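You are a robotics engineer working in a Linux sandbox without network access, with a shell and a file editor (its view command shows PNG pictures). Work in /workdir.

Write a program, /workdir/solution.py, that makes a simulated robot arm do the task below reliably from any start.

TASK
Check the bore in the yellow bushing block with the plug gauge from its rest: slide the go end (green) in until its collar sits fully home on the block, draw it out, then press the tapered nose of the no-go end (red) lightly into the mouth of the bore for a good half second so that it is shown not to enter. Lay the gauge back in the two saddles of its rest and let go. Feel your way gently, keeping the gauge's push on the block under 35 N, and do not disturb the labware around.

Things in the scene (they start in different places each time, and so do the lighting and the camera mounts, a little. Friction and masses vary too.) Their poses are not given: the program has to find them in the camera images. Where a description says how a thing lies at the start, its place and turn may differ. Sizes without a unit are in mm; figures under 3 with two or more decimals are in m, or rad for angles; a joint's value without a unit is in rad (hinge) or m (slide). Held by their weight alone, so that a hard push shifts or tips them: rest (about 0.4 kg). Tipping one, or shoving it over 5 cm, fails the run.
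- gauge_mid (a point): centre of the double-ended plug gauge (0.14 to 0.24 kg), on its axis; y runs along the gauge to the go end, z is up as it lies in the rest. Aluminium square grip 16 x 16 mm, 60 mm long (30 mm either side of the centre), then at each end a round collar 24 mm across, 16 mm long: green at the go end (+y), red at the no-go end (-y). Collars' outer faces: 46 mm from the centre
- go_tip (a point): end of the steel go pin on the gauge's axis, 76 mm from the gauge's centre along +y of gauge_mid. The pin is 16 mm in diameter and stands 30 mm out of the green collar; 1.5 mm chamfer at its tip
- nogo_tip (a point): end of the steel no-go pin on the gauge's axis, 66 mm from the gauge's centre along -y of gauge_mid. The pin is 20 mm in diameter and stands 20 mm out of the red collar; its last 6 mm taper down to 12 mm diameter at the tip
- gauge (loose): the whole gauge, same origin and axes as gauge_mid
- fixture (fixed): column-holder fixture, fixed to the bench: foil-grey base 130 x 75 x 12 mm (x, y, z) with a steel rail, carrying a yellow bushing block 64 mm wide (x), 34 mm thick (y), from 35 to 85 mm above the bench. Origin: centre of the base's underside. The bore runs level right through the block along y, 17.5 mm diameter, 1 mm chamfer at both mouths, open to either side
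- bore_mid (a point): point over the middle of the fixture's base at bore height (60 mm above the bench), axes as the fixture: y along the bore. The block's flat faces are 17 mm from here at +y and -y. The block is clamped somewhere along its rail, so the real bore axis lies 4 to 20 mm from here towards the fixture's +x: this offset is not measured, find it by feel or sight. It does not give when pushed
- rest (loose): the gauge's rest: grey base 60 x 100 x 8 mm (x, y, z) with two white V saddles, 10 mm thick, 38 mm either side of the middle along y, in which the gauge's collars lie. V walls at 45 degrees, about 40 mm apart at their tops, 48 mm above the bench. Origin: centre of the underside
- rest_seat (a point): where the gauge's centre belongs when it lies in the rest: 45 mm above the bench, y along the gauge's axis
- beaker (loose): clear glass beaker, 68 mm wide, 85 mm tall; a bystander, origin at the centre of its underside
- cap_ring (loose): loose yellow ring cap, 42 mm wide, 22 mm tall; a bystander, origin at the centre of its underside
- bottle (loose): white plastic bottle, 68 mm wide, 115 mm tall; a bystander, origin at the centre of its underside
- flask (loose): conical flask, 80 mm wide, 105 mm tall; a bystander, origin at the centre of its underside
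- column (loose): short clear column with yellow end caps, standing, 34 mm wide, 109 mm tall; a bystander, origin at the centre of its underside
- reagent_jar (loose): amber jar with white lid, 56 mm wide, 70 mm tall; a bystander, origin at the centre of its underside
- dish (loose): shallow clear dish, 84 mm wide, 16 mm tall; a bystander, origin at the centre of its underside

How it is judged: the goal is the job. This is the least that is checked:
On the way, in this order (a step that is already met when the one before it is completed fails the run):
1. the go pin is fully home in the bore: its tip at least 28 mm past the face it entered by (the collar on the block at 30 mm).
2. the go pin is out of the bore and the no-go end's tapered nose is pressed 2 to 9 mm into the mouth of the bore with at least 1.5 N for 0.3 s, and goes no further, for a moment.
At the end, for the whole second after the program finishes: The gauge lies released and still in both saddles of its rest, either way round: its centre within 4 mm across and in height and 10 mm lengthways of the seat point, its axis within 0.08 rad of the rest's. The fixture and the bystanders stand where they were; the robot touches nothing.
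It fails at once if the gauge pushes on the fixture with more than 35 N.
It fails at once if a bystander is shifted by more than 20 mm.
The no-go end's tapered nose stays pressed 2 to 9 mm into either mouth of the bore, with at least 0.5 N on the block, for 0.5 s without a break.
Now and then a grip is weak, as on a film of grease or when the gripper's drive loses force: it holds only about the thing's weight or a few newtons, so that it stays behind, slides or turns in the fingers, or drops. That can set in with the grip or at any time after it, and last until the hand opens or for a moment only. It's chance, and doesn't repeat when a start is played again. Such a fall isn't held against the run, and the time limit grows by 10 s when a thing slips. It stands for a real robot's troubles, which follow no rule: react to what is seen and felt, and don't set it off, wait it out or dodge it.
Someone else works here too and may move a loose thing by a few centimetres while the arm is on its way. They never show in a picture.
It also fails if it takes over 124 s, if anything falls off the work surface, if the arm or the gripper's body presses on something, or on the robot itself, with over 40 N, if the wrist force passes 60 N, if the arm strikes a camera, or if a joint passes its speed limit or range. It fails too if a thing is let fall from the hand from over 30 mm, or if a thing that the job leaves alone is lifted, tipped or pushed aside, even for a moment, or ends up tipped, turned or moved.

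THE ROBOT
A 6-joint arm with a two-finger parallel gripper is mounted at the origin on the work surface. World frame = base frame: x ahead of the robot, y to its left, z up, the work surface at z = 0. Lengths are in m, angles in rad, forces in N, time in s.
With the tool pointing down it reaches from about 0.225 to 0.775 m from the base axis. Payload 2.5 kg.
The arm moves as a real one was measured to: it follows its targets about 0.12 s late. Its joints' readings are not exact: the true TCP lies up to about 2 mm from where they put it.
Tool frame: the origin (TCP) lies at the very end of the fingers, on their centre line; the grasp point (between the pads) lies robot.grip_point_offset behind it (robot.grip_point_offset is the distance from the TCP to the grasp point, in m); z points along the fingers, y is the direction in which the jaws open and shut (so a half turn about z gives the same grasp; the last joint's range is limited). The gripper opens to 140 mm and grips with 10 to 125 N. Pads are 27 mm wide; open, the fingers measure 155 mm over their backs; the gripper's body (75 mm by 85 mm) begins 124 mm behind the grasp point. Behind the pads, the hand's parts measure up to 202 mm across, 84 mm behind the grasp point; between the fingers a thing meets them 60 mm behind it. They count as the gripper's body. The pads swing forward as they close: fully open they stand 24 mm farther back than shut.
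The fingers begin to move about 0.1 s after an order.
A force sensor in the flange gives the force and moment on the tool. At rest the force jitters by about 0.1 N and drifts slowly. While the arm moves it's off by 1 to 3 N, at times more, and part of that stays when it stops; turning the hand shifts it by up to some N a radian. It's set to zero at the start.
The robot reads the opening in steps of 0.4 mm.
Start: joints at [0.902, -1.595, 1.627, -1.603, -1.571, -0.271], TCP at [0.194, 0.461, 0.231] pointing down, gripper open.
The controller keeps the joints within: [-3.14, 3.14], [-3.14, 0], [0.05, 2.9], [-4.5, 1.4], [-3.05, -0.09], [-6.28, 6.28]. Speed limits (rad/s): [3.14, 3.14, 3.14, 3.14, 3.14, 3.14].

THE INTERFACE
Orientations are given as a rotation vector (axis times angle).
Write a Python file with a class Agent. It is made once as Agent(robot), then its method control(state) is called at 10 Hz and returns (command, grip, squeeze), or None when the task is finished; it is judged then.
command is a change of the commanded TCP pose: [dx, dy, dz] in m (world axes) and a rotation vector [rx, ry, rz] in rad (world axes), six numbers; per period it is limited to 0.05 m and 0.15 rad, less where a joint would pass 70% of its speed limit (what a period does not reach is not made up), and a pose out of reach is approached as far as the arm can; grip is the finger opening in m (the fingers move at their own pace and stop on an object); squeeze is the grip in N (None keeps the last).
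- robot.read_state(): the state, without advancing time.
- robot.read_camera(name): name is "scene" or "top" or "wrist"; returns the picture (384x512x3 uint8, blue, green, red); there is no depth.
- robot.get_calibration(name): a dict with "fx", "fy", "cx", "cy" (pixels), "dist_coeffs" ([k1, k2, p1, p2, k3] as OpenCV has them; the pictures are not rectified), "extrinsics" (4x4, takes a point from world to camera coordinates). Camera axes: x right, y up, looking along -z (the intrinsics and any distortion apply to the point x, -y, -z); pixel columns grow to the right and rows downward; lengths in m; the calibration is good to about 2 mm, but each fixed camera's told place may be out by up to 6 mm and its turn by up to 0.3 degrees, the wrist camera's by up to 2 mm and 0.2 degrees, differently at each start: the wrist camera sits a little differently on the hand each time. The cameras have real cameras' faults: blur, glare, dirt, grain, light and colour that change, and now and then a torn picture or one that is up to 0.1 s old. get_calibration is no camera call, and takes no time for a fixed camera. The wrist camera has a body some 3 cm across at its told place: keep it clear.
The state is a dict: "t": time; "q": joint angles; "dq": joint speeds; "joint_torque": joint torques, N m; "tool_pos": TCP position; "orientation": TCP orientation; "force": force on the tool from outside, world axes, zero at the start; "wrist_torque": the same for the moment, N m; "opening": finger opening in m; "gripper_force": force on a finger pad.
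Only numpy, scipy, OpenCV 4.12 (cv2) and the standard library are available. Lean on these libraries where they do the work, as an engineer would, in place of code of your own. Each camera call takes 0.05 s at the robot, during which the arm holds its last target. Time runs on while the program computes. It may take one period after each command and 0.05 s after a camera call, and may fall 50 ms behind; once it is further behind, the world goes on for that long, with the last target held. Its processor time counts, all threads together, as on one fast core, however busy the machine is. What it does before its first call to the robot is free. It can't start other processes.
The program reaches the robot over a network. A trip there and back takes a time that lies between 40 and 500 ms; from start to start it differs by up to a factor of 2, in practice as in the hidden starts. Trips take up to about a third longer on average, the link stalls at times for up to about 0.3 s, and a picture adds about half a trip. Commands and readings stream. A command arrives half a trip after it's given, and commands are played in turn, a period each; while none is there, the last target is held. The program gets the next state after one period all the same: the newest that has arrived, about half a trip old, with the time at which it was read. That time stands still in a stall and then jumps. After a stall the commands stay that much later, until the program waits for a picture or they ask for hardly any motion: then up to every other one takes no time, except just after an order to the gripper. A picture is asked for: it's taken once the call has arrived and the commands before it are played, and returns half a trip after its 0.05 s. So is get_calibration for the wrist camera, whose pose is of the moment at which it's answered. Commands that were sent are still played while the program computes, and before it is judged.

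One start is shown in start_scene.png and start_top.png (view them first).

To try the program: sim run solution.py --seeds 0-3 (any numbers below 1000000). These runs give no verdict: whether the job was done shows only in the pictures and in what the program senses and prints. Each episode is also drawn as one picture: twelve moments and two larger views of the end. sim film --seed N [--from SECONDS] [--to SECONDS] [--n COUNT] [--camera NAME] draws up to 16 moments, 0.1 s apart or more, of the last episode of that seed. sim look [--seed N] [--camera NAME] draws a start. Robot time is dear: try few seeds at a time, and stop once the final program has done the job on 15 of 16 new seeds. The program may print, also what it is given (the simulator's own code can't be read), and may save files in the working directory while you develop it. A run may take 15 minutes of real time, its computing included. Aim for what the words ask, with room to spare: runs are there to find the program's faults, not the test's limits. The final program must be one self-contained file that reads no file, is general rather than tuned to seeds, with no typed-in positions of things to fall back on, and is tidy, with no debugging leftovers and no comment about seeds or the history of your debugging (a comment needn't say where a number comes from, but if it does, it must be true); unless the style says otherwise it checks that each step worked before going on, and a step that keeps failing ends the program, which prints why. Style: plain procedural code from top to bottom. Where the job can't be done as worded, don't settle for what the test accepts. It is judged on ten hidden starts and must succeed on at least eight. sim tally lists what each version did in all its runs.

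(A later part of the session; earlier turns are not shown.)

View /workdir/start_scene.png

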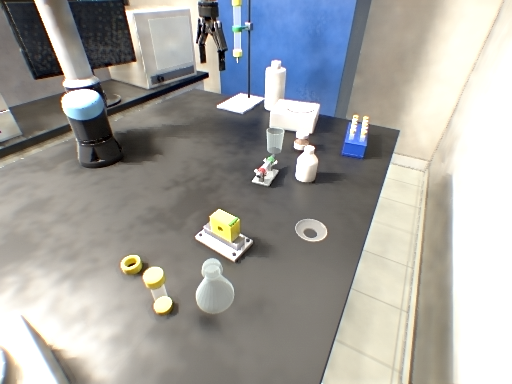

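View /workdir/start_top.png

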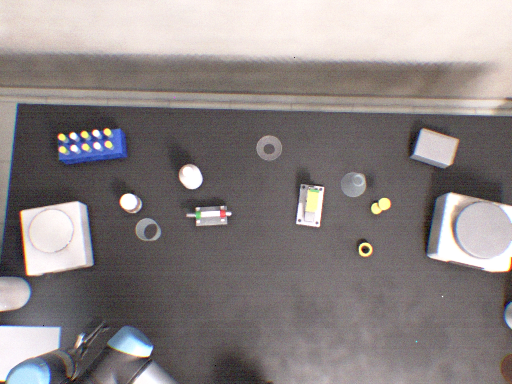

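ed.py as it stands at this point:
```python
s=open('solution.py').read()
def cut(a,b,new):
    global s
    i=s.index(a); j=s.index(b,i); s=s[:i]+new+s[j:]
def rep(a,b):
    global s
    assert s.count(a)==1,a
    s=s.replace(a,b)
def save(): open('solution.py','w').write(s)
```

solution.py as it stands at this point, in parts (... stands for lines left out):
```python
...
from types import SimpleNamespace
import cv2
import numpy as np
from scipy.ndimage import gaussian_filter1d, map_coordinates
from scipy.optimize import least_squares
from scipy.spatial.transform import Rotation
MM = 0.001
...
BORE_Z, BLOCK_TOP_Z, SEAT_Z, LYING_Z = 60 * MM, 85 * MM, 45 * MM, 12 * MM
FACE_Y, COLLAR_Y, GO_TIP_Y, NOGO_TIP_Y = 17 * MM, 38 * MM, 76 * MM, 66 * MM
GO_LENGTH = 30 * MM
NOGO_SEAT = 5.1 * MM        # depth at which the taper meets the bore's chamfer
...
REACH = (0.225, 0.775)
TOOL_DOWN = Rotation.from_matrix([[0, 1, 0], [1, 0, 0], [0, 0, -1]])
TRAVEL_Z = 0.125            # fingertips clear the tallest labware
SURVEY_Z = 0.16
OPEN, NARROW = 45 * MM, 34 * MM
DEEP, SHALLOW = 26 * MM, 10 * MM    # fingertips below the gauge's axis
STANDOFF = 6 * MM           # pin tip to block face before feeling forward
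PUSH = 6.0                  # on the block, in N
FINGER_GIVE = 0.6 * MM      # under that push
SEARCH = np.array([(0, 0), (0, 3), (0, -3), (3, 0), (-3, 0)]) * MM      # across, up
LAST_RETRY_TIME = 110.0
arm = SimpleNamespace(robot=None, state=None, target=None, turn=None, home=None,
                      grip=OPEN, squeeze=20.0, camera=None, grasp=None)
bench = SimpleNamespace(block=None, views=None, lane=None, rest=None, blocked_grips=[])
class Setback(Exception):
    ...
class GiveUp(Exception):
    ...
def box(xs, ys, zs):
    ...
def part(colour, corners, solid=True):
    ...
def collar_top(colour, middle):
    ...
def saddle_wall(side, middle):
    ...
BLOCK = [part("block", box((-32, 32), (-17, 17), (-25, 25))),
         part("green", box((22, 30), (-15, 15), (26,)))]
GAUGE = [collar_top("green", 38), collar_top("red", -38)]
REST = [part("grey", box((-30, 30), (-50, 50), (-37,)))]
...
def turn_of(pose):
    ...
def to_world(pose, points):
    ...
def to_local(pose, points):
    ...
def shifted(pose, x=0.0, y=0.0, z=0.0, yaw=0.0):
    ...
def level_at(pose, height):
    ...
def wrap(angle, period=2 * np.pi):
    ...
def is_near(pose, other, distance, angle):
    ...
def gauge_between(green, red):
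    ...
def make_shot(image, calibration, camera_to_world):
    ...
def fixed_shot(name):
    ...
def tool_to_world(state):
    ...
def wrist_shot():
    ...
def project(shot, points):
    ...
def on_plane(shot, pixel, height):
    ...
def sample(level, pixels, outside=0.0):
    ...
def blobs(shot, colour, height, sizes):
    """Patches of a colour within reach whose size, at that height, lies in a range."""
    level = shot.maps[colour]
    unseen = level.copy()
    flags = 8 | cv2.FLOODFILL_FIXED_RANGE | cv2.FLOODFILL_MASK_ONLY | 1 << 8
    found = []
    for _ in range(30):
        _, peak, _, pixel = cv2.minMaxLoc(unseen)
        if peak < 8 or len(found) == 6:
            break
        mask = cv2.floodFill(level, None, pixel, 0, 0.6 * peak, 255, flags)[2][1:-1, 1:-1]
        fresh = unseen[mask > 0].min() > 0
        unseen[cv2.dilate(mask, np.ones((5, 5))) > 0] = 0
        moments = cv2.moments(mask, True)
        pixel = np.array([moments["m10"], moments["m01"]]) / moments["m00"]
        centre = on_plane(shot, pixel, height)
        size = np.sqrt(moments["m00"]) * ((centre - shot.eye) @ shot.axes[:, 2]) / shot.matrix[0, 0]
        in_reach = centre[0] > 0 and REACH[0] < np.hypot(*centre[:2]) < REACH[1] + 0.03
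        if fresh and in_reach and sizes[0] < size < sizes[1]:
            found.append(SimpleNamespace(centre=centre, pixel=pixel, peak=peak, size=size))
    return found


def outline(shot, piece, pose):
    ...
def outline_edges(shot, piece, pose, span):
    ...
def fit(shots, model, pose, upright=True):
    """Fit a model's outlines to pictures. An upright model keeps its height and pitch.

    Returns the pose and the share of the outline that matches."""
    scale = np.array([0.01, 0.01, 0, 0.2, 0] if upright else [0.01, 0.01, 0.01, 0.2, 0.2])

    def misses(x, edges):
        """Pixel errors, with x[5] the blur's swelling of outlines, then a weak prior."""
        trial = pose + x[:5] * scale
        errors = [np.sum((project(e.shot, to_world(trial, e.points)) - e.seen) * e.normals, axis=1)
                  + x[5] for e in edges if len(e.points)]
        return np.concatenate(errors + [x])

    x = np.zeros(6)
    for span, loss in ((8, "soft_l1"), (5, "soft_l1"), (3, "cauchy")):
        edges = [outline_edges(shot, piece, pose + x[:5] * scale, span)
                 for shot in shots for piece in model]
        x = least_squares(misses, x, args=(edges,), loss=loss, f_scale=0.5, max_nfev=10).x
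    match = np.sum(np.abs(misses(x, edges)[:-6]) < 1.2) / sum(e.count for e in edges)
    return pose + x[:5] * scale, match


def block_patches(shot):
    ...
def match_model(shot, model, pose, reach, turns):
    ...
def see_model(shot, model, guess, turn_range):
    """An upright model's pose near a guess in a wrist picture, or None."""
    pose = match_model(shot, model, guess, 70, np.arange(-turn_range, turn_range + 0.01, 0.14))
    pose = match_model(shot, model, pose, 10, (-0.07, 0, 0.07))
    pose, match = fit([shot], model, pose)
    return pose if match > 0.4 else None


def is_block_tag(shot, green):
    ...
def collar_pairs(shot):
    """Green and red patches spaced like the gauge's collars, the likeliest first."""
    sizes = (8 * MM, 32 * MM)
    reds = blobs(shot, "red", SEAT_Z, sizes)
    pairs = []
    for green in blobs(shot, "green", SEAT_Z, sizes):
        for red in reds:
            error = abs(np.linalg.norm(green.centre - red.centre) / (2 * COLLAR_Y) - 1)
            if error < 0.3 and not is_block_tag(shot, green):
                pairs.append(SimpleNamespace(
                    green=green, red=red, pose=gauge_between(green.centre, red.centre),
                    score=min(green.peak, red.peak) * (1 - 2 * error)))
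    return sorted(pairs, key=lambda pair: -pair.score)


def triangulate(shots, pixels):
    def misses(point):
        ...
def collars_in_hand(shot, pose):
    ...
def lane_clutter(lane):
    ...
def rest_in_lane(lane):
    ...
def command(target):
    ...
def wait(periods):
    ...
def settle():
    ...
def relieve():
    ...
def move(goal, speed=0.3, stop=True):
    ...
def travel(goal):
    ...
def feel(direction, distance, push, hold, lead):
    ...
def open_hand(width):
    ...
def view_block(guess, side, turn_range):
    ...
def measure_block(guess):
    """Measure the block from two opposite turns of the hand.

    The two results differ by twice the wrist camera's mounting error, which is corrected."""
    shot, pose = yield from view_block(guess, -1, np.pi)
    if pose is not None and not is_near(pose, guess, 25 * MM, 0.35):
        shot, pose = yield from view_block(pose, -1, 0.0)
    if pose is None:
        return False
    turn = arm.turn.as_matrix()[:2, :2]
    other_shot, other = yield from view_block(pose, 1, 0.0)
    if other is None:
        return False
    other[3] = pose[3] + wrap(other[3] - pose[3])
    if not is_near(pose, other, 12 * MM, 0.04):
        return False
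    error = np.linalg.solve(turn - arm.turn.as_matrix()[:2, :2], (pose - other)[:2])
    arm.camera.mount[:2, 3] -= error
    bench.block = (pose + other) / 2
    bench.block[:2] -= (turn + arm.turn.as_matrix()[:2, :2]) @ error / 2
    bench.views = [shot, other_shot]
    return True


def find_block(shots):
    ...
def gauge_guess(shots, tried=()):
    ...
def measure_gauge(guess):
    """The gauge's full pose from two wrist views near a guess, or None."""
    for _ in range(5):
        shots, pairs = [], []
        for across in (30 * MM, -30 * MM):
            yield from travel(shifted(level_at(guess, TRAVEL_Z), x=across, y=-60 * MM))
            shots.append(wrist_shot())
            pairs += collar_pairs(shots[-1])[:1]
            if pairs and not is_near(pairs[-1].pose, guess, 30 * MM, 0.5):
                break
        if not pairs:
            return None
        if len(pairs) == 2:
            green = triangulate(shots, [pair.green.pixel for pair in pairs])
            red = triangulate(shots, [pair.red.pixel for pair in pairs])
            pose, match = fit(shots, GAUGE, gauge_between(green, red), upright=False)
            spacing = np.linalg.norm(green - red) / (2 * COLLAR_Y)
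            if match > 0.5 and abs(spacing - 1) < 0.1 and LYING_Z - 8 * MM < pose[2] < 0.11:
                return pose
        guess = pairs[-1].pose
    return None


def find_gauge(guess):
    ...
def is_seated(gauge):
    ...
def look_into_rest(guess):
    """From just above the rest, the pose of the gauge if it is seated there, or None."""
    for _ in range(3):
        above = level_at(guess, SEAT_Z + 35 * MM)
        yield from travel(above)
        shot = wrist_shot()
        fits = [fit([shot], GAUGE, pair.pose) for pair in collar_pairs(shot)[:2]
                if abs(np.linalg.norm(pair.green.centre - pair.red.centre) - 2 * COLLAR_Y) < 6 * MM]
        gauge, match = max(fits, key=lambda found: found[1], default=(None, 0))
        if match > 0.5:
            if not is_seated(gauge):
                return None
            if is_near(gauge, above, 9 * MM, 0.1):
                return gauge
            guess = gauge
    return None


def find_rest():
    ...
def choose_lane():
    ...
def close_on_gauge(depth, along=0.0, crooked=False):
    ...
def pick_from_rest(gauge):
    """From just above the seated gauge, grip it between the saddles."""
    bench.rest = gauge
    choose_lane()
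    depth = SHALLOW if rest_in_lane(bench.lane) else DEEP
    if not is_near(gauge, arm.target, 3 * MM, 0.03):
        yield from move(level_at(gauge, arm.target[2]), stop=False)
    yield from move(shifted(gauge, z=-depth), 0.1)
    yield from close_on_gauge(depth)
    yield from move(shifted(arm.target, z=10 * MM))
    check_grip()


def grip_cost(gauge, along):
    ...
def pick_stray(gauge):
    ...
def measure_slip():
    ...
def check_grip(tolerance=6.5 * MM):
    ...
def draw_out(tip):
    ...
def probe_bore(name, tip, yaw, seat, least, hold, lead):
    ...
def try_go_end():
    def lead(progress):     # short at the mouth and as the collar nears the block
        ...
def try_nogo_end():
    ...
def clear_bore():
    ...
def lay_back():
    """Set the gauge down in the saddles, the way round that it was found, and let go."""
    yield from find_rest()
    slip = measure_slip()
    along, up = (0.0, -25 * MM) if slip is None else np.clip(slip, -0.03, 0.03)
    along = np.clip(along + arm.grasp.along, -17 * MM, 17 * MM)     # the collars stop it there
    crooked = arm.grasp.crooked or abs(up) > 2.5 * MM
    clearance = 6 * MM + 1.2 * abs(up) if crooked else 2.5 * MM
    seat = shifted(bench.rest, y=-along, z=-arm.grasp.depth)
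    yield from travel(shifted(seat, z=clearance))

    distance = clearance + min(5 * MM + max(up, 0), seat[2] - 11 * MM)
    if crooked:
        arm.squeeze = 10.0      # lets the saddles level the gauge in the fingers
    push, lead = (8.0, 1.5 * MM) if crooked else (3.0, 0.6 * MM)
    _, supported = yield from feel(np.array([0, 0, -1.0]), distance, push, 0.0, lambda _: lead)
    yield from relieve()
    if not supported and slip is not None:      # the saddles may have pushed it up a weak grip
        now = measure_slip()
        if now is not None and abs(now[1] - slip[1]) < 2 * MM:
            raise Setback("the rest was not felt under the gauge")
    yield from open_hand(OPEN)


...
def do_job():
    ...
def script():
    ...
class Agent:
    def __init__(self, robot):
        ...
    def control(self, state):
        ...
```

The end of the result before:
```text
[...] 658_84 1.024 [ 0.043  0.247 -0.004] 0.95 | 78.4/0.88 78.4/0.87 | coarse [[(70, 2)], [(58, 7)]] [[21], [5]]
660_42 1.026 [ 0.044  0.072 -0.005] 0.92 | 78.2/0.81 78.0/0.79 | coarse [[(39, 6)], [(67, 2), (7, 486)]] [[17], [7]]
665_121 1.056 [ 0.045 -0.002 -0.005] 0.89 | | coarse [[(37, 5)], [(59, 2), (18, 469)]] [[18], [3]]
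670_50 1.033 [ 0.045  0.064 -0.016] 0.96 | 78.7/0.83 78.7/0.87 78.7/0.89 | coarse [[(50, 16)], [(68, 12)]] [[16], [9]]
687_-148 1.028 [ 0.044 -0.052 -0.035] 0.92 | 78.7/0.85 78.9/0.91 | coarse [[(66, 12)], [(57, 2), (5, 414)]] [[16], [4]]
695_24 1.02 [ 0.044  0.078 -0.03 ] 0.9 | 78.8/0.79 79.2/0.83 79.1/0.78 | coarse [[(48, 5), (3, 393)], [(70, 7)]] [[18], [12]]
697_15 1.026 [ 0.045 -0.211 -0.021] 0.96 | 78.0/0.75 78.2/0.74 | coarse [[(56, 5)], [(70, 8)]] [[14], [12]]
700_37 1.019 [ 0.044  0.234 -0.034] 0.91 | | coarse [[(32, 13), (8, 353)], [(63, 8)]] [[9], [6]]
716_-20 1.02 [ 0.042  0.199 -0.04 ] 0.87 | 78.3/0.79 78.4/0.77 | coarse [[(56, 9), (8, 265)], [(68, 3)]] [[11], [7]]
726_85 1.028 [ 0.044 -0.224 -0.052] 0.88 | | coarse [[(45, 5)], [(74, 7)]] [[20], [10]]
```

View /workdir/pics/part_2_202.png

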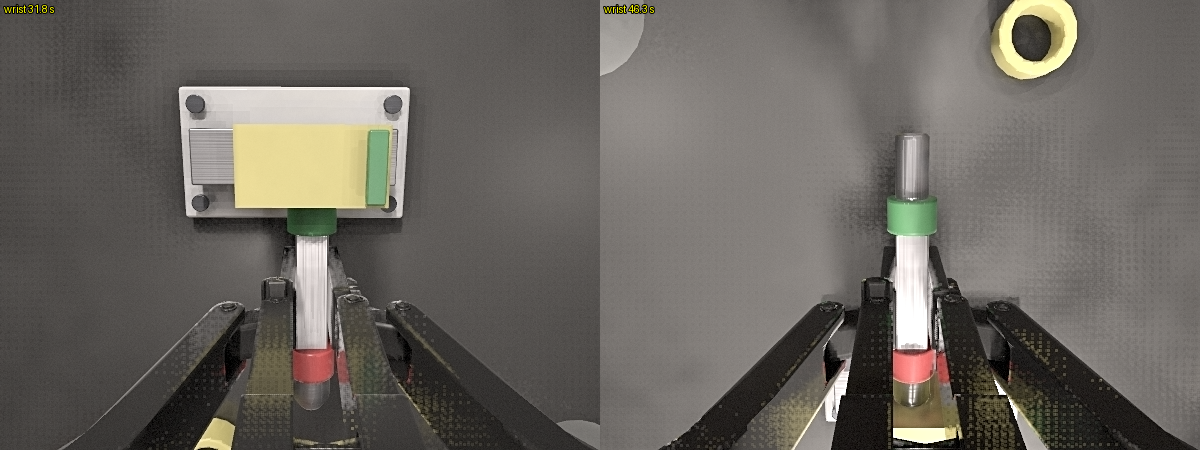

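```bash
cd /workdir; python3 - <<'E'
from ed import *
cut("            pose, match = fit(shots, GAUGE, gauge_between","                return pose\n        guess = pairs",'''            fits = [fit(shots, GAUGE, start, upright=False)
                    for start in (gauge_between(green, red), pairs[0].pose)]
            pose, match = max(fits, key=lambda found: found[1])
            if match > 0.6 and LYING_Z - 8 * MM < pose[2] < 0.11:
''')
rep('''        fits = [fit([shot], GAUGE, pair.pose) for pair in collar_pairs(shot)[:2]
                if abs(np.linalg.norm(pair.green.centre - pair.red.centre) - 2 * COLLAR_Y) < 6 * MM]
''','''        fits = [fit([shot], GAUGE, pair.pose) for pair in collar_pairs(shot)[:2] if pair.error < 0.1]
''')
rep("green=green, red=red, pose=gauge_between(green.centre, red.centre),\n","green=green, red=red, error=error, pose=gauge_between(green.centre, red.centre),\n")
rep('''    yield from move(shifted(arm.target, z=10 * MM))
    check_grip()
''','''    yield from move(shifted(arm.target, z=8 * MM))
    try:
        check_grip(4 * MM)
    except Setback:
        yield from open_hand(OPEN)      # it is still between the saddles' walls
        raise
''')
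rep("if crooked else 2.5 * MM","if crooked else 3.5 * MM")
rep('''    other[3] = pose[3] + wrap(other[3] - pose[3])
''','')
rep("size=size))","size=size))")
save()
E
sed -n '/^# ------.* motions/,$p' solution.py; awk 'length>104' solution.py; python3 -m pyflakes solution.py 2>&1 | head
```

```text
# ---------------------------------------------------------------- motions

def command(target):
    """One period: go to a hand pose. Notices at once when the gauge has dropped."""
    turn = turn_of(target) * TOOL_DOWN
    change = np.append(target[:3] - arm.target[:3], (turn * arm.turn.inv()).as_rotvec())
    arm.target, arm.turn = target, turn
    yield change, arm.grip, arm.squeeze
    if arm.grasp is not None and arm.state["opening"] < 7 * MM:
        arm.grasp = None
        raise Setback("the gauge dropped from the fingers")


def wait(periods):
    for _ in range(periods):
        yield from command(arm.target)


def settle():
    """Wait until the arm is seen to stand at its target."""
    for _ in range(20):
        yield from wait(1)
        error = np.linalg.norm(arm.state["tool_pos"] - arm.target[:3])
        if error < 0.6 * MM and np.abs(arm.state["dq"]).max() < 0.015:
            return
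    if error > 5 * MM:
        arm.target = np.append(arm.state["tool_pos"], arm.target[3:])
        arm.turn = Rotation.from_rotvec(arm.state["orientation"])
        raise Setback("the arm could not reach its target")


def relieve():
    """Take the target back to where the arm is, so that it stops pushing."""
    here = np.append(arm.state["tool_pos"], arm.target[3:])
    periods = 1 + int(np.linalg.norm(here - arm.target) / 0.04)
    for target in np.linspace(arm.target, here, periods + 1)[1:]:
        yield from command(target)


def move(goal, speed=0.3, stop=True):
    """Move smoothly along a line, stopping if the hand bumps into something."""
    start = arm.target
    goal = np.array(goal)
    goal[3] = start[3] + wrap(goal[3] - start[3])
    if abs(goal[3]) > 1.3 * np.pi:      # stay well within the last joint's range
        goal[3] = wrap(goal[3])
    distance, angle = np.linalg.norm((goal - start)[:3]), np.linalg.norm((goal - start)[3:])
    seconds = max(1.5 * distance / speed, 1.5 * angle / 1.45, np.sqrt(6 * distance / 1.4))
    force_limit = max(20.0, np.linalg.norm(arm.state["force"]) + 10)
    for share in np.linspace(0, 1, int(np.ceil(seconds * 10)) + 2)[1:]:
        yield from command(start + (goal - start) * share ** 2 * (3 - 2 * share))
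        if np.linalg.norm(arm.state["force"]) > force_limit:
            yield from relieve()
            raise Setback("the hand bumped into something")
    if stop:
        yield from settle()


def travel(goal):
    """Go up, across and down to a hand pose."""
    height = max(TRAVEL_Z, goal[2])
    if is_near(goal, arm.target, 10 * MM, 0.1):
        yield from move(goal, 0.15)
        return
    if arm.target[2] < TRAVEL_Z - MM:
        yield from move(np.array([*arm.target[:2], TRAVEL_Z, *arm.target[3:]]), stop=False)
    if goal[2] < height:
        yield from move(np.array([*goal[:2], height, *goal[3:]]), stop=False)
    yield from move(goal, 0.15 if goal[2] < height else 0.35)


def feel(direction, distance, push, hold, lead):
    """Advance, giving way sideways, until a push has been held still for a time.

    The target is never more than lead(progress) ahead of the measured position, which
    bounds the force however late the readings come. Returns the progress, and whether
    the push was held before the distance ran out."""
    origin, tare = arm.state["tool_pos"].copy(), arm.state["force"].copy()
    deadline = arm.state["t"] + 6 + distance / (2 * MM)
    held_since = held_at = None
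    while True:
        now, force = arm.state["t"], arm.state["force"] - tare
        progress = (arm.state["tool_pos"] - origin) @ direction
        resistance = -force @ direction
        if resistance < 0.75 * push:
            held_since = None
        elif held_since is None or abs(progress - held_at) > 0.3 * MM:
            held_since, held_at = now, progress
        elif now - held_since >= hold:
            return progress, True
        if progress > distance or now > deadline:
            return progress, False

        ahead = (arm.target[:3] - origin) @ direction - progress
        if resistance < push:
            step = np.clip(lead(progress) - ahead, 0.05 * MM, lead(progress) / 4)
        else:
            step = -0.1 * MM if resistance > 2 * push else 0.0
        sideways = force + resistance * direction
        size = np.linalg.norm(sideways) + 1e-9
        give = np.clip(0.03 * MM * (size - 1.2), 0, 0.12 * MM) * sideways / size
        yield from command(arm.target + np.append(step * direction + give, [0, 0]))


def open_hand(width):
    arm.grasp, arm.grip = None, width
    for _ in range(15):
        if abs(arm.state["opening"] - width) < 2 * MM:
            return
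        yield from wait(1)


# ---------------------------------------------------------------- finding things

def view_block(guess, side, turn_range):
    """Look down on the block with the picture's long side along the bore."""
    yield from travel(level_at(shifted(guess, x=side * 43 * MM, yaw=side * np.pi / 2), SURVEY_Z))
    for _ in range(2):
        shot = wrist_shot()
        pose = see_model(shot, BLOCK, guess, turn_range)
        if pose is not None:
            return shot, pose
    return shot, None


def measure_block(guess):
    """Measure the block from two opposite turns of the hand.

    The two results differ by twice the wrist camera's mounting error, which is corrected."""
    shot, pose = yield from view_block(guess, -1, np.pi)
    if pose is not None and not is_near(pose, guess, 25 * MM, 0.35):
        shot, pose = yield from view_block(pose, -1, 0.0)
    if pose is None:
        return False
    turn = arm.turn.as_matrix()[:2, :2]
    other_shot, other = yield from view_block(pose, 1, 0.0)
    if other is None:
        return False
    if not is_near(pose, other, 12 * MM, 0.04):
        return False
    error = np.linalg.solve(turn - arm.turn.as_matrix()[:2, :2], (pose - other)[:2])
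    arm.camera.mount[:2, 3] -= error
    bench.block = (pose + other) / 2
    bench.block[:2] -= (turn + arm.turn.as_matrix()[:2, :2]) @ error / 2
    bench.views = [shot, other_shot]
    return True


def find_block(shots):
    patches = [block_patches(shot) for shot in shots]
    for rank in range(2):
        for found in patches:
            if rank < len(found):
                if (yield from measure_block(np.array([*found[rank].centre[:2], BORE_Z, 0, 0]))):
                    return
    raise GiveUp("the yellow block was not found")


def gauge_guess(shots, tried=()):
    """The likeliest pose of the gauge in the fixed cameras' pictures, or None."""
    pairs = [pair for shot in shots for pair in collar_pairs(shot) if pair.score > 12
             and not any(is_near(pair.pose, pose, 20 * MM, 0.4) for pose in tried)]
    return max(pairs, key=lambda pair: pair.score).pose if pairs else None


def measure_gauge(guess):
    """The gauge's full pose from two wrist views near a guess, or None."""
    for _ in range(5):
        shots, pairs = [], []
        for across in (30 * MM, -30 * MM):
            yield from travel(shifted(level_at(guess, TRAVEL_Z), x=across, y=-60 * MM))
            shots.append(wrist_shot())
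            pairs += collar_pairs(shots[-1])[:1]
            if pairs and not is_near(pairs[-1].pose, guess, 30 * MM, 0.5):
                break
        if not pairs:
            return None
        if len(pairs) == 2:
            green = triangulate(shots, [pair.green.pixel for pair in pairs])
            red = triangulate(shots, [pair.red.pixel for pair in pairs])
            fits = [fit(shots, GAUGE, start, upright=False)
                    for start in (gauge_between(green, red), pairs[0].pose)]
            pose, match = max(fits, key=lambda found: found[1])
            if match > 0.6 and LYING_Z - 8 * MM < pose[2] < 0.11:
                return pose
        guess = pairs[-1].pose
    return None


def find_gauge(guess):
    """Look for the gauge near a guess, then where the fixed cameras see it."""
    tried = []
    for attempt in range(5):
        if attempt > 0:
            if attempt > 1:
                yield from travel(arm.home)     # out of the cameras' way
            guess = gauge_guess([fixed_shot("scene"), fixed_shot("top")], tried)
            tried += [] if guess is None or attempt == 1 else [guess]
        if guess is not None:
            pose = yield from measure_gauge(guess)
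            if pose is not None:
                return pose
    raise GiveUp("the gauge was not found")


def is_seated(gauge):
    """Whether the gauge lies level at the seat's height, and at the rest if that is known."""
    if abs(gauge[2] - SEAT_Z) > 10 * MM or abs(gauge[4]) > 0.13:
        return False
    if bench.rest is None:
        return True
    across, along, _ = np.abs(to_local(bench.rest, gauge[:3]))
    return across < 5 * MM and along < 7 * MM and abs(wrap(gauge[3] - bench.rest[3], np.pi)) < 0.07


def look_into_rest(guess):
    """From just above the rest, the pose of the gauge if it is seated there, or None."""
    for _ in range(3):
        above = level_at(guess, SEAT_Z + 35 * MM)
        yield from travel(above)
        shot = wrist_shot()
        fits = [fit([shot], GAUGE, pair.pose) for pair in collar_pairs(shot)[:2] if pair.error < 0.1]
        gauge, match = max(fits, key=lambda found: found[1], default=(None, 0))
        if match > 0.5:
            if not is_seated(gauge):
                return None
            if is_near(gauge, above, 9 * MM, 0.1):
                return gauge
            guess = gauge
    return None


def find_rest():
    """Look past the held gauge for the rest, which may have been moved."""
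    side = 1
    for _ in range(4):
        yield from travel(shifted(level_at(bench.rest, TRAVEL_Z), x=side * 70 * MM, y=-55 * MM))
        pose = see_model(wrist_shot(), REST, bench.rest, 0.42)
        if pose is None:
            side = -side
            continue
        steady = is_near(pose, bench.rest, 10 * MM, 0.1)
        bench.rest = pose
        if steady:
            return
    print("the rest was not seen clearly; feeling for it where it was last seen")


def choose_lane():
    """Pick the clearer mouth of the bore. The lane's y points into that mouth."""
    lanes = [bench.block, shifted(bench.block, yaw=np.pi)]
    bench.lane = min(lanes, key=lambda lane: lane_clutter(lane) + 25 * rest_in_lane(lane))


# ---------------------------------------------------------------- handling the gauge

def close_on_gauge(depth, along=0.0, crooked=False):
    """Grip a gauge whose centre is at (along, depth) in the hand, and note how it looks."""
    arm.grip = 0.0
    arm.squeeze = np.interp(depth, (SHALLOW, DEEP), (20, 40))   # more would splay the pads
    for _ in range(15):
        yield from wait(1)
        if arm.state["gripper_force"] > 0.7 * arm.squeeze:
            break
    yield from wait(2)
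    if not 10 * MM < arm.state["opening"] < 26 * MM:
        raise Setback("the fingers did not close on the gauge")
    if arm.state["gripper_force"] < 0.4 * arm.squeeze:
        raise Setback("the grip has no force")
    collars = collars_in_hand(wrist_shot(), shifted(arm.target, z=depth))
    if np.isnan(collars).all():
        raise Setback("the gauge is not seen in the fingers")
    arm.grasp = SimpleNamespace(depth=depth, along=along, crooked=crooked, collars=collars)


def pick_from_rest(gauge):
    """From just above the seated gauge, grip it between the saddles."""
    bench.rest = gauge
    choose_lane()
    depth = SHALLOW if rest_in_lane(bench.lane) else DEEP
    if not is_near(gauge, arm.target, 3 * MM, 0.03):
        yield from move(level_at(gauge, arm.target[2]), stop=False)
    yield from move(shifted(gauge, z=-depth), 0.1)
    yield from close_on_gauge(depth)
    yield from move(shifted(arm.target, z=8 * MM))
    try:
        check_grip(4 * MM)
    except Setback:
        yield from open_hand(OPEN)      # it is still between the saddles' walls
        raise


def grip_cost(gauge, along):
    """How much of the fingers' way down at a spot on the grip the rest or fixture takes."""
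    fingers = to_world(gauge, box((-26, -21, -16, 16, 21, 26), np.arange(-16, 17, 4) + along / MM, (0,)))
    x, y, _ = np.abs(to_local(bench.rest, fingers)).T
    tall = (x < 27 * MM) & (np.abs(y - COLLAR_Y) < 8 * MM)
    low = (x < 31 * MM) & (y < 51 * MM)
    x, y, _ = np.abs(to_local(bench.block, fingers)).T
    tall |= (x < 75 * MM) & (y < 20 * MM)
    low |= (x < 85 * MM) & (y < 39 * MM)
    return tall.mean() + 0.05 * low.mean() + 0.3 * abs(along) + bench.blocked_grips.count(along)


def pick_stray(gauge):
    """Feel down beside a gauge that lies out of its rest, and grip it."""
    if bench.rest is None:
        bench.rest = level_at(gauge, SEAT_Z)
    by_rest = np.hypot(*(gauge - bench.rest)[:2]) < 0.095
    if by_rest:
        rest = see_model(wrist_shot(), REST, bench.rest, 0.42)
        bench.rest = bench.rest if rest is None else rest
    gauge = np.array([*gauge[:2], max(gauge[2], LYING_Z), gauge[3], np.clip(gauge[4], -0.6, 0.6)])
    along = min(np.array([0, 7, -7, 14, -14]) * MM, key=lambda spot: grip_cost(gauge, spot))
    clearance = max(14 * MM, 50 * MM - gauge[2] if by_rest else 0)
    yield from open_hand(NARROW)
    yield from travel(shifted(gauge, y=along, z=clearance))
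    down = turn_of(gauge).apply([0, 0, -1])
    progress, touched = yield from feel(down, clearance + 7 * MM, 4.0, 0.0, lambda _: 2.2 * MM)
    yield from relieve()
    if progress < clearance - 3.5 * MM:     # the upper half of the grip is enough to hold
        bench.blocked_grips.append(along)
        raise Setback("something keeps the fingers from the gauge")
    yield from move(shifted(arm.target, z=MM if touched else 0.0))
    yield from close_on_gauge(-to_local(gauge, arm.target[:3])[2], -along, crooked=True)
    from_block = to_local(bench.block, to_world(gauge, [[0, GO_TIP_Y, 0], [0, 0, 0]]))
    if np.all(np.abs(from_block[0]) < (12 * MM, FACE_Y + 3 * MM, 12 * MM)):     # pin in the bore
        yield from move(shifted(arm.target, y=-GO_LENGTH - STANDOFF), 0.02)


def measure_slip():
    """How far the gauge has slid (along, up) in the fingers since the grip, or None.

    A turn in the fingers shows as a change of height."""
    shot = wrist_shot()
    pose = shifted(arm.target, z=arm.grasp.depth)
    collars = collars_in_hand(shot, pose)
    moves = collars - arm.grasp.collars
    if np.isnan(moves).all():
        return None
    if np.isnan(moves).any():       # glare hides one collar
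        return np.array([np.nanmean(moves), 0.0])
    _, eye_y, eye_z = to_local(pose, shot.eye)
    shrink = np.ptp(arm.grasp.collars) / max(collars[0] - collars[1], 10 * MM)
    along = eye_y + (collars.mean() - eye_y) * shrink - arm.grasp.collars.mean()
    return np.array([along, eye_z * (1 - shrink)])


def check_grip(tolerance=6.5 * MM):
    for _ in range(2):
        slip = measure_slip()
        if arm.state["gripper_force"] < 0.4 * arm.squeeze:
            raise Setback("the grip has lost its force")
        if slip is not None and abs(slip[0]) < 3 * MM and abs(slip[1]) < tolerance:
            return
    raise Setback("the gauge slipped in the fingers")


def draw_out(tip):
    """Draw straight back until the pin's tip stands off the block."""
    along = to_local(bench.lane, arm.target[:3])[1]
    back = turn_of(bench.lane).apply([0, -FACE_Y - STANDOFF - tip - along, 0])
    yield from move(arm.target + np.append(back, [0, 0]), 0.05)


def probe_bore(name, tip, yaw, seat, least, hold, lead):
    """Feel one end of the gauge into the bore until it stops at its seat's depth.

    A stop short of the least depth is the block's face, and another spot is tried."""
    inward = turn_of(bench.lane).apply([0, 1, 0])
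    for attempt, (across, up) in enumerate(SEARCH):
        start = shifted(bench.lane, across, -FACE_Y - STANDOFF - tip, up - arm.grasp.depth, yaw)
        if attempt == 0:
            yield from travel(level_at(start, TRAVEL_Z))
            check_grip()
        yield from move(start, 0.15)
        progress, held = yield from feel(inward, STANDOFF + seat + 4 * MM, PUSH, hold, lead)
        depth = progress - STANDOFF - FINGER_GIVE
        if not held:
            raise Setback(f"the {name} met no stop")
        print(f"the {name} stopped at a depth of {depth / MM:.1f} mm")
        if depth > least:
            across, _, up = to_local(bench.lane, arm.target[:3])
            bench.lane = shifted(bench.lane, x=across, z=up + arm.grasp.depth)
            return
        yield from draw_out(tip)
        check_grip(2.5 * MM)
    raise Setback(f"the {name} did not find the bore")


def try_go_end():
    def lead(progress):     # short at the mouth and as the collar nears the block
        return np.interp((progress - STANDOFF) / MM, (3, 6, 22, 26), (1.8, 3.3, 3.3, 1.6)) * MM

    yield from probe_bore("go end", GO_TIP_Y, 0.0, GO_LENGTH, 27.5 * MM, 0.5, lead)


def try_nogo_end():
    yield from probe_bore("no-go end", NOGO_TIP_Y, np.pi, NOGO_SEAT, 1.2 * MM, 1.0,
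                          lambda _: 1.3 * MM)
    check_grip()    # a slide in the fingers would have looked like depth


def clear_bore():
    """After a setback at the block, draw back far enough to lift even a slipped gauge."""
    if bench.lane is None or arm.target[2] > BLOCK_TOP_Z:
        return
    across, along, _ = to_local(bench.lane, arm.target[:3])
    if abs(across) < 10 * MM and -FACE_Y - GO_TIP_Y - 20 * MM < along < 0:
        yield from draw_out(GO_TIP_Y + 15 * MM)


def lay_back():
    """Set the gauge down in the saddles, the way round that it was found, and let go."""
    yield from find_rest()
    slip = measure_slip()
    along, up = (0.0, -25 * MM) if slip is None else np.clip(slip, -0.03, 0.03)
    along = np.clip(along + arm.grasp.along, -17 * MM, 17 * MM)     # the collars stop it there
    crooked = arm.grasp.crooked or abs(up) > 2.5 * MM
    clearance = 6 * MM + 1.2 * abs(up) if crooked else 3.5 * MM
    seat = shifted(bench.rest, y=-along, z=-arm.grasp.depth)
    yield from travel(shifted(seat, z=clearance))

    distance = clearance + min(5 * MM + max(up, 0), seat[2] - 11 * MM)
    if crooked:
        arm.squeeze = 10.0      # lets the saddles level the gauge in the fingers
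    push, lead = (8.0, 1.5 * MM) if crooked else (3.0, 0.6 * MM)
    _, supported = yield from feel(np.array([0, 0, -1.0]), distance, push, 0.0, lambda _: lead)
    yield from relieve()
    if not supported and slip is not None:      # the saddles may have pushed it up a weak grip
        now = measure_slip()
        if now is not None and abs(now[1] - slip[1]) < 2 * MM:
            raise Setback("the rest was not felt under the gauge")
    yield from open_hand(OPEN)


# ---------------------------------------------------------------- the job

def do_job():
    shots = [fixed_shot("scene"), fixed_shot("top")]
    yield from find_block(shots)
    guess = gauge_guess(shots)

    checks = [(try_go_end, GO_TIP_Y), (try_nogo_end, NOGO_TIP_Y)]
    upset = False
    for _ in range(10):
        try:
            seated = None
            if arm.grasp is not None:
                if upset:
                    yield from clear_bore()
                upset = False
                yield from lay_back()
                guess = bench.rest
                seated = yield from look_into_rest(guess)
            if seated is None:
                if arm.state["t"] > LAST_RETRY_TIME:
                    raise GiveUp("no time is left for another try")
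                yield from open_hand(OPEN)
                guess = yield from find_gauge(guess)
                if not is_seated(guess):
                    print("the gauge is out of its rest; fetching it")
                    yield from pick_stray(guess)
                    continue
                seated = yield from look_into_rest(guess)
                if seated is None:
                    raise Setback("the gauge is not where it was seen")
            if not checks:
                print("done: the go end went home, the no-go end did not enter, the gauge is back")
                return
            yield from pick_from_rest(seated)
            while checks:
                check, tip = checks[0]
                yield from check()
                checks.pop(0)
                yield from draw_out(tip)
                check_grip()
        except Setback as setback:
            print(f"{arm.state['t']:.1f} s: {setback}")
            upset = True
            if arm.grasp is None:
                guess = np.append(arm.state["tool_pos"], arm.target[3:])
    raise GiveUp("the steps keep failing")


def script():
    try:
        yield from do_job()
    except (GiveUp, Setback) as reason:
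        print(f"stopping: {reason}")


class Agent:
    def __init__(self, robot):
        calibration = robot.get_calibration("wrist")
        state = robot.read_state()
        mount = np.linalg.inv(calibration["extrinsics"] @ tool_to_world(state))
        turn = Rotation.from_rotvec(state["orientation"])
        yaw = (turn * TOOL_DOWN.inv()).as_euler("ZXY")[0]
        arm.robot, arm.state, arm.turn = robot, state, turn
        arm.target = arm.home = np.append(state["tool_pos"], [yaw, 0])
        arm.camera = SimpleNamespace(calibration=calibration, mount=mount)
        self.script = script()

    def control(self, state):
        arm.state = state
        return next(self.script, None)
    fingers = to_world(gauge, box((-26, -21, -16, 16, 21, 26), np.arange(-16, 17, 4) + along / MM, (0,)))
```

```bash
cd /workdir; python3 - <<'E'
from ed import *
rep('''    if abs(goal[3]) > 1.3 * np.pi:      # stay well within the last joint's range
        goal[3] = wrap(goal[3])
''','''    if abs(goal[3]) > 1.3 * np.pi and abs(goal[3] - start[3]) > 0.2:
        goal[3] = wrap(goal[3])     # the long way round keeps the last joint in range
''')
rep('''    if other is None:
        return False
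    if not is_near(pose, other''','''    if other is None or not is_near(pose, other''')
rep('''    fingers = to_world(gauge, box((-26, -21, -16, 16, 21, 26), np.arange(-16, 17, 4) + along / MM, (0,)))
''','''    footprint = box((-26, -21, -16, 16, 21, 26), range(-16, 17, 4), (0,))
    fingers = to_world(shifted(gauge, y=along), footprint)
''')
rep('''    from_block = to_local(bench.block, to_world(gauge, [[0, GO_TIP_Y, 0], [0, 0, 0]]))
    if np.all(np.abs(from_block[0]) <''','''    tip = to_local(bench.block, to_world(gauge, [0, GO_TIP_Y, 0]))
    if np.all(np.abs(tip) <''')
rep('''                guess = yield from find_gauge(guess)
                if not is_seated(guess):
                    print("the gauge is out of its rest; fetching it")
                    yield from pick_stray(guess)
                    continue
                seated = yield from look_into_rest(guess)
                if seated is None:
                    raise Setback("the gauge is not where it was seen")
''','''                gauge = yield from find_gauge(guess)
                if not is_seated(gauge):
                    print("the gauge is out of its rest; fetching it")
                    yield from pick_stray(gauge)
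                    continue
                seated = yield from look_into_rest(gauge)
                if seated is None:
                    if guess is None or not is_near(gauge, guess, 1.5 * MM, 0.02):
                        raise Setback("the gauge is not where it was seen")
                    seated = level_at(gauge, SEAT_Z)    # seen twice at the same place
''')
rep('''def check_grip(tolerance=6.5 * MM):
''','''def check_grip(tolerance=6.5 * MM):
    """Make sure the gauge is held as it was gripped, its height to within a tolerance."""
''')
rep('''def find_block(shots):
''','''def find_block(shots):
    """Visit the fixed cameras' yellow patches until one proves to be the block."""
''')
save()
E
sim run solution.py --seeds 300-307
```

```text
seed 300: ran (62.32 s, 0.73 s of it while the program computed)
  peaks (forces smoothed over 0.04 s; joint_speed as a share of its limit): {'wrist_N': 9.77, 'joint_speed': 0.47}
  printed:
    the go end stopped at a depth of 30.6 mm
    the no-go end stopped at a depth of 3.3 mm
    done: the go end went home, the no-go end did not enter, the gauge is back
seed 301: ran (72.87 s, 0.64 s of it while the program computed)
  peaks (forces smoothed over 0.04 s; joint_speed as a share of its limit): {'wrist_N': 8.66, 'joint_speed': 0.51}
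  printed:
    the go end stopped at a depth of 30.5 mm
    the no-go end stopped at a depth of 3.0 mm
    done: the go end went home, the no-go end did not enter, the gauge is back
seed 302: ran (64.39 s, 0.77 s of it while the program computed)
  peaks (forces smoothed over 0.04 s; joint_speed as a share of its limit): {'wrist_N': 8.96, 'joint_speed': 0.44}
  printed:
    the go end stopped at a depth of 30.3 mm
    the no-go end stopped at a depth of 2.7 mm
    done: the go end went home, the no-go end did not enter, the gauge is back
seed 303: ran (74.18 s, 0.65 s of it while the program computed)
  peaks (forces smoothed over 0.04 s; joint_speed as a share of its limit): {'wrist_N': 8.97, 'joint_speed': 0.45}
  printed:
    the go end stopped at a depth of 31.0 mm
    the no-go end stopped at a depth of 3.3 mm
    done: the go end went home, the no-go end did not enter, the gauge is back
seed 304: ran (68.88 s, 0.58 s of it while the program computed)
  peaks (forces smoothed over 0.04 s; joint_speed as a share of its limit): {'wrist_N': 10.39, 'joint_speed': 0.52}
  printed:
    the go end stopped at a depth of 30.6 mm
    the no-go end stopped at a depth of 2.3 mm
    done: the go end went home, the no-go end did not enter, the gauge is back
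seed 305: ran (73.93 s, 0.59 s of it while the program computed)
  peaks (forces smoothed over 0.04 s; joint_speed as a share of its limit): {'wrist_N': 9.34, 'joint_speed': 0.47}
  printed:
    the go end stopped at a depth of 30.3 mm
    the no-go end stopped at a depth of 3.2 mm
    done: the go end went home, the no-go end did not enter, the gauge is back
seed 306: ran (74.61 s, 0.88 s of it while the program computed)
  peaks (forces smoothed over 0.04 s; joint_speed as a share of its limit): {'wrist_N': 9.82, 'joint_speed': 0.46}
  printed:
    21.4 s: the gauge slipped in the fingers
    the go end stopped at a depth of 31.0 mm
    the no-go end stopped at a depth of 2.7 mm
    done: the go end went home, the no-go end did not enter, the gauge is back
seed 307: ran (62.55 s, 0.62 s of it while the program computed)
  peaks (forces smoothed over 0.04 s; joint_speed as a share of its limit): {'wrist_N': 9.08, 'joint_speed': 0.45}
  printed:
    the go end stopped at a depth of 29.8 mm
    the no-go end stopped at a depth of 3.6 mm
    done: the go end went home, the no-go end did not enter, the gauge is back
seed 300 drawn, picture: /workdir/pics/film_39_300.png
seed 301 drawn, picture: /workdir/pics/film_39_301.png
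seed 302 drawn, picture: /workdir/pics/film_39_302.png
seed 303 drawn, picture: /workdir/pics/film_39_303.png
seed 304 drawn, picture: /workdir/pics/film_39_304.png
seed 305 drawn, picture: /workdir/pics/film_39_305.png
seed 306 drawn, picture: /workdir/pics/film_39_306.png
seed 307 drawn, picture: /workdir/pics/film_39_307.png
8 run
```

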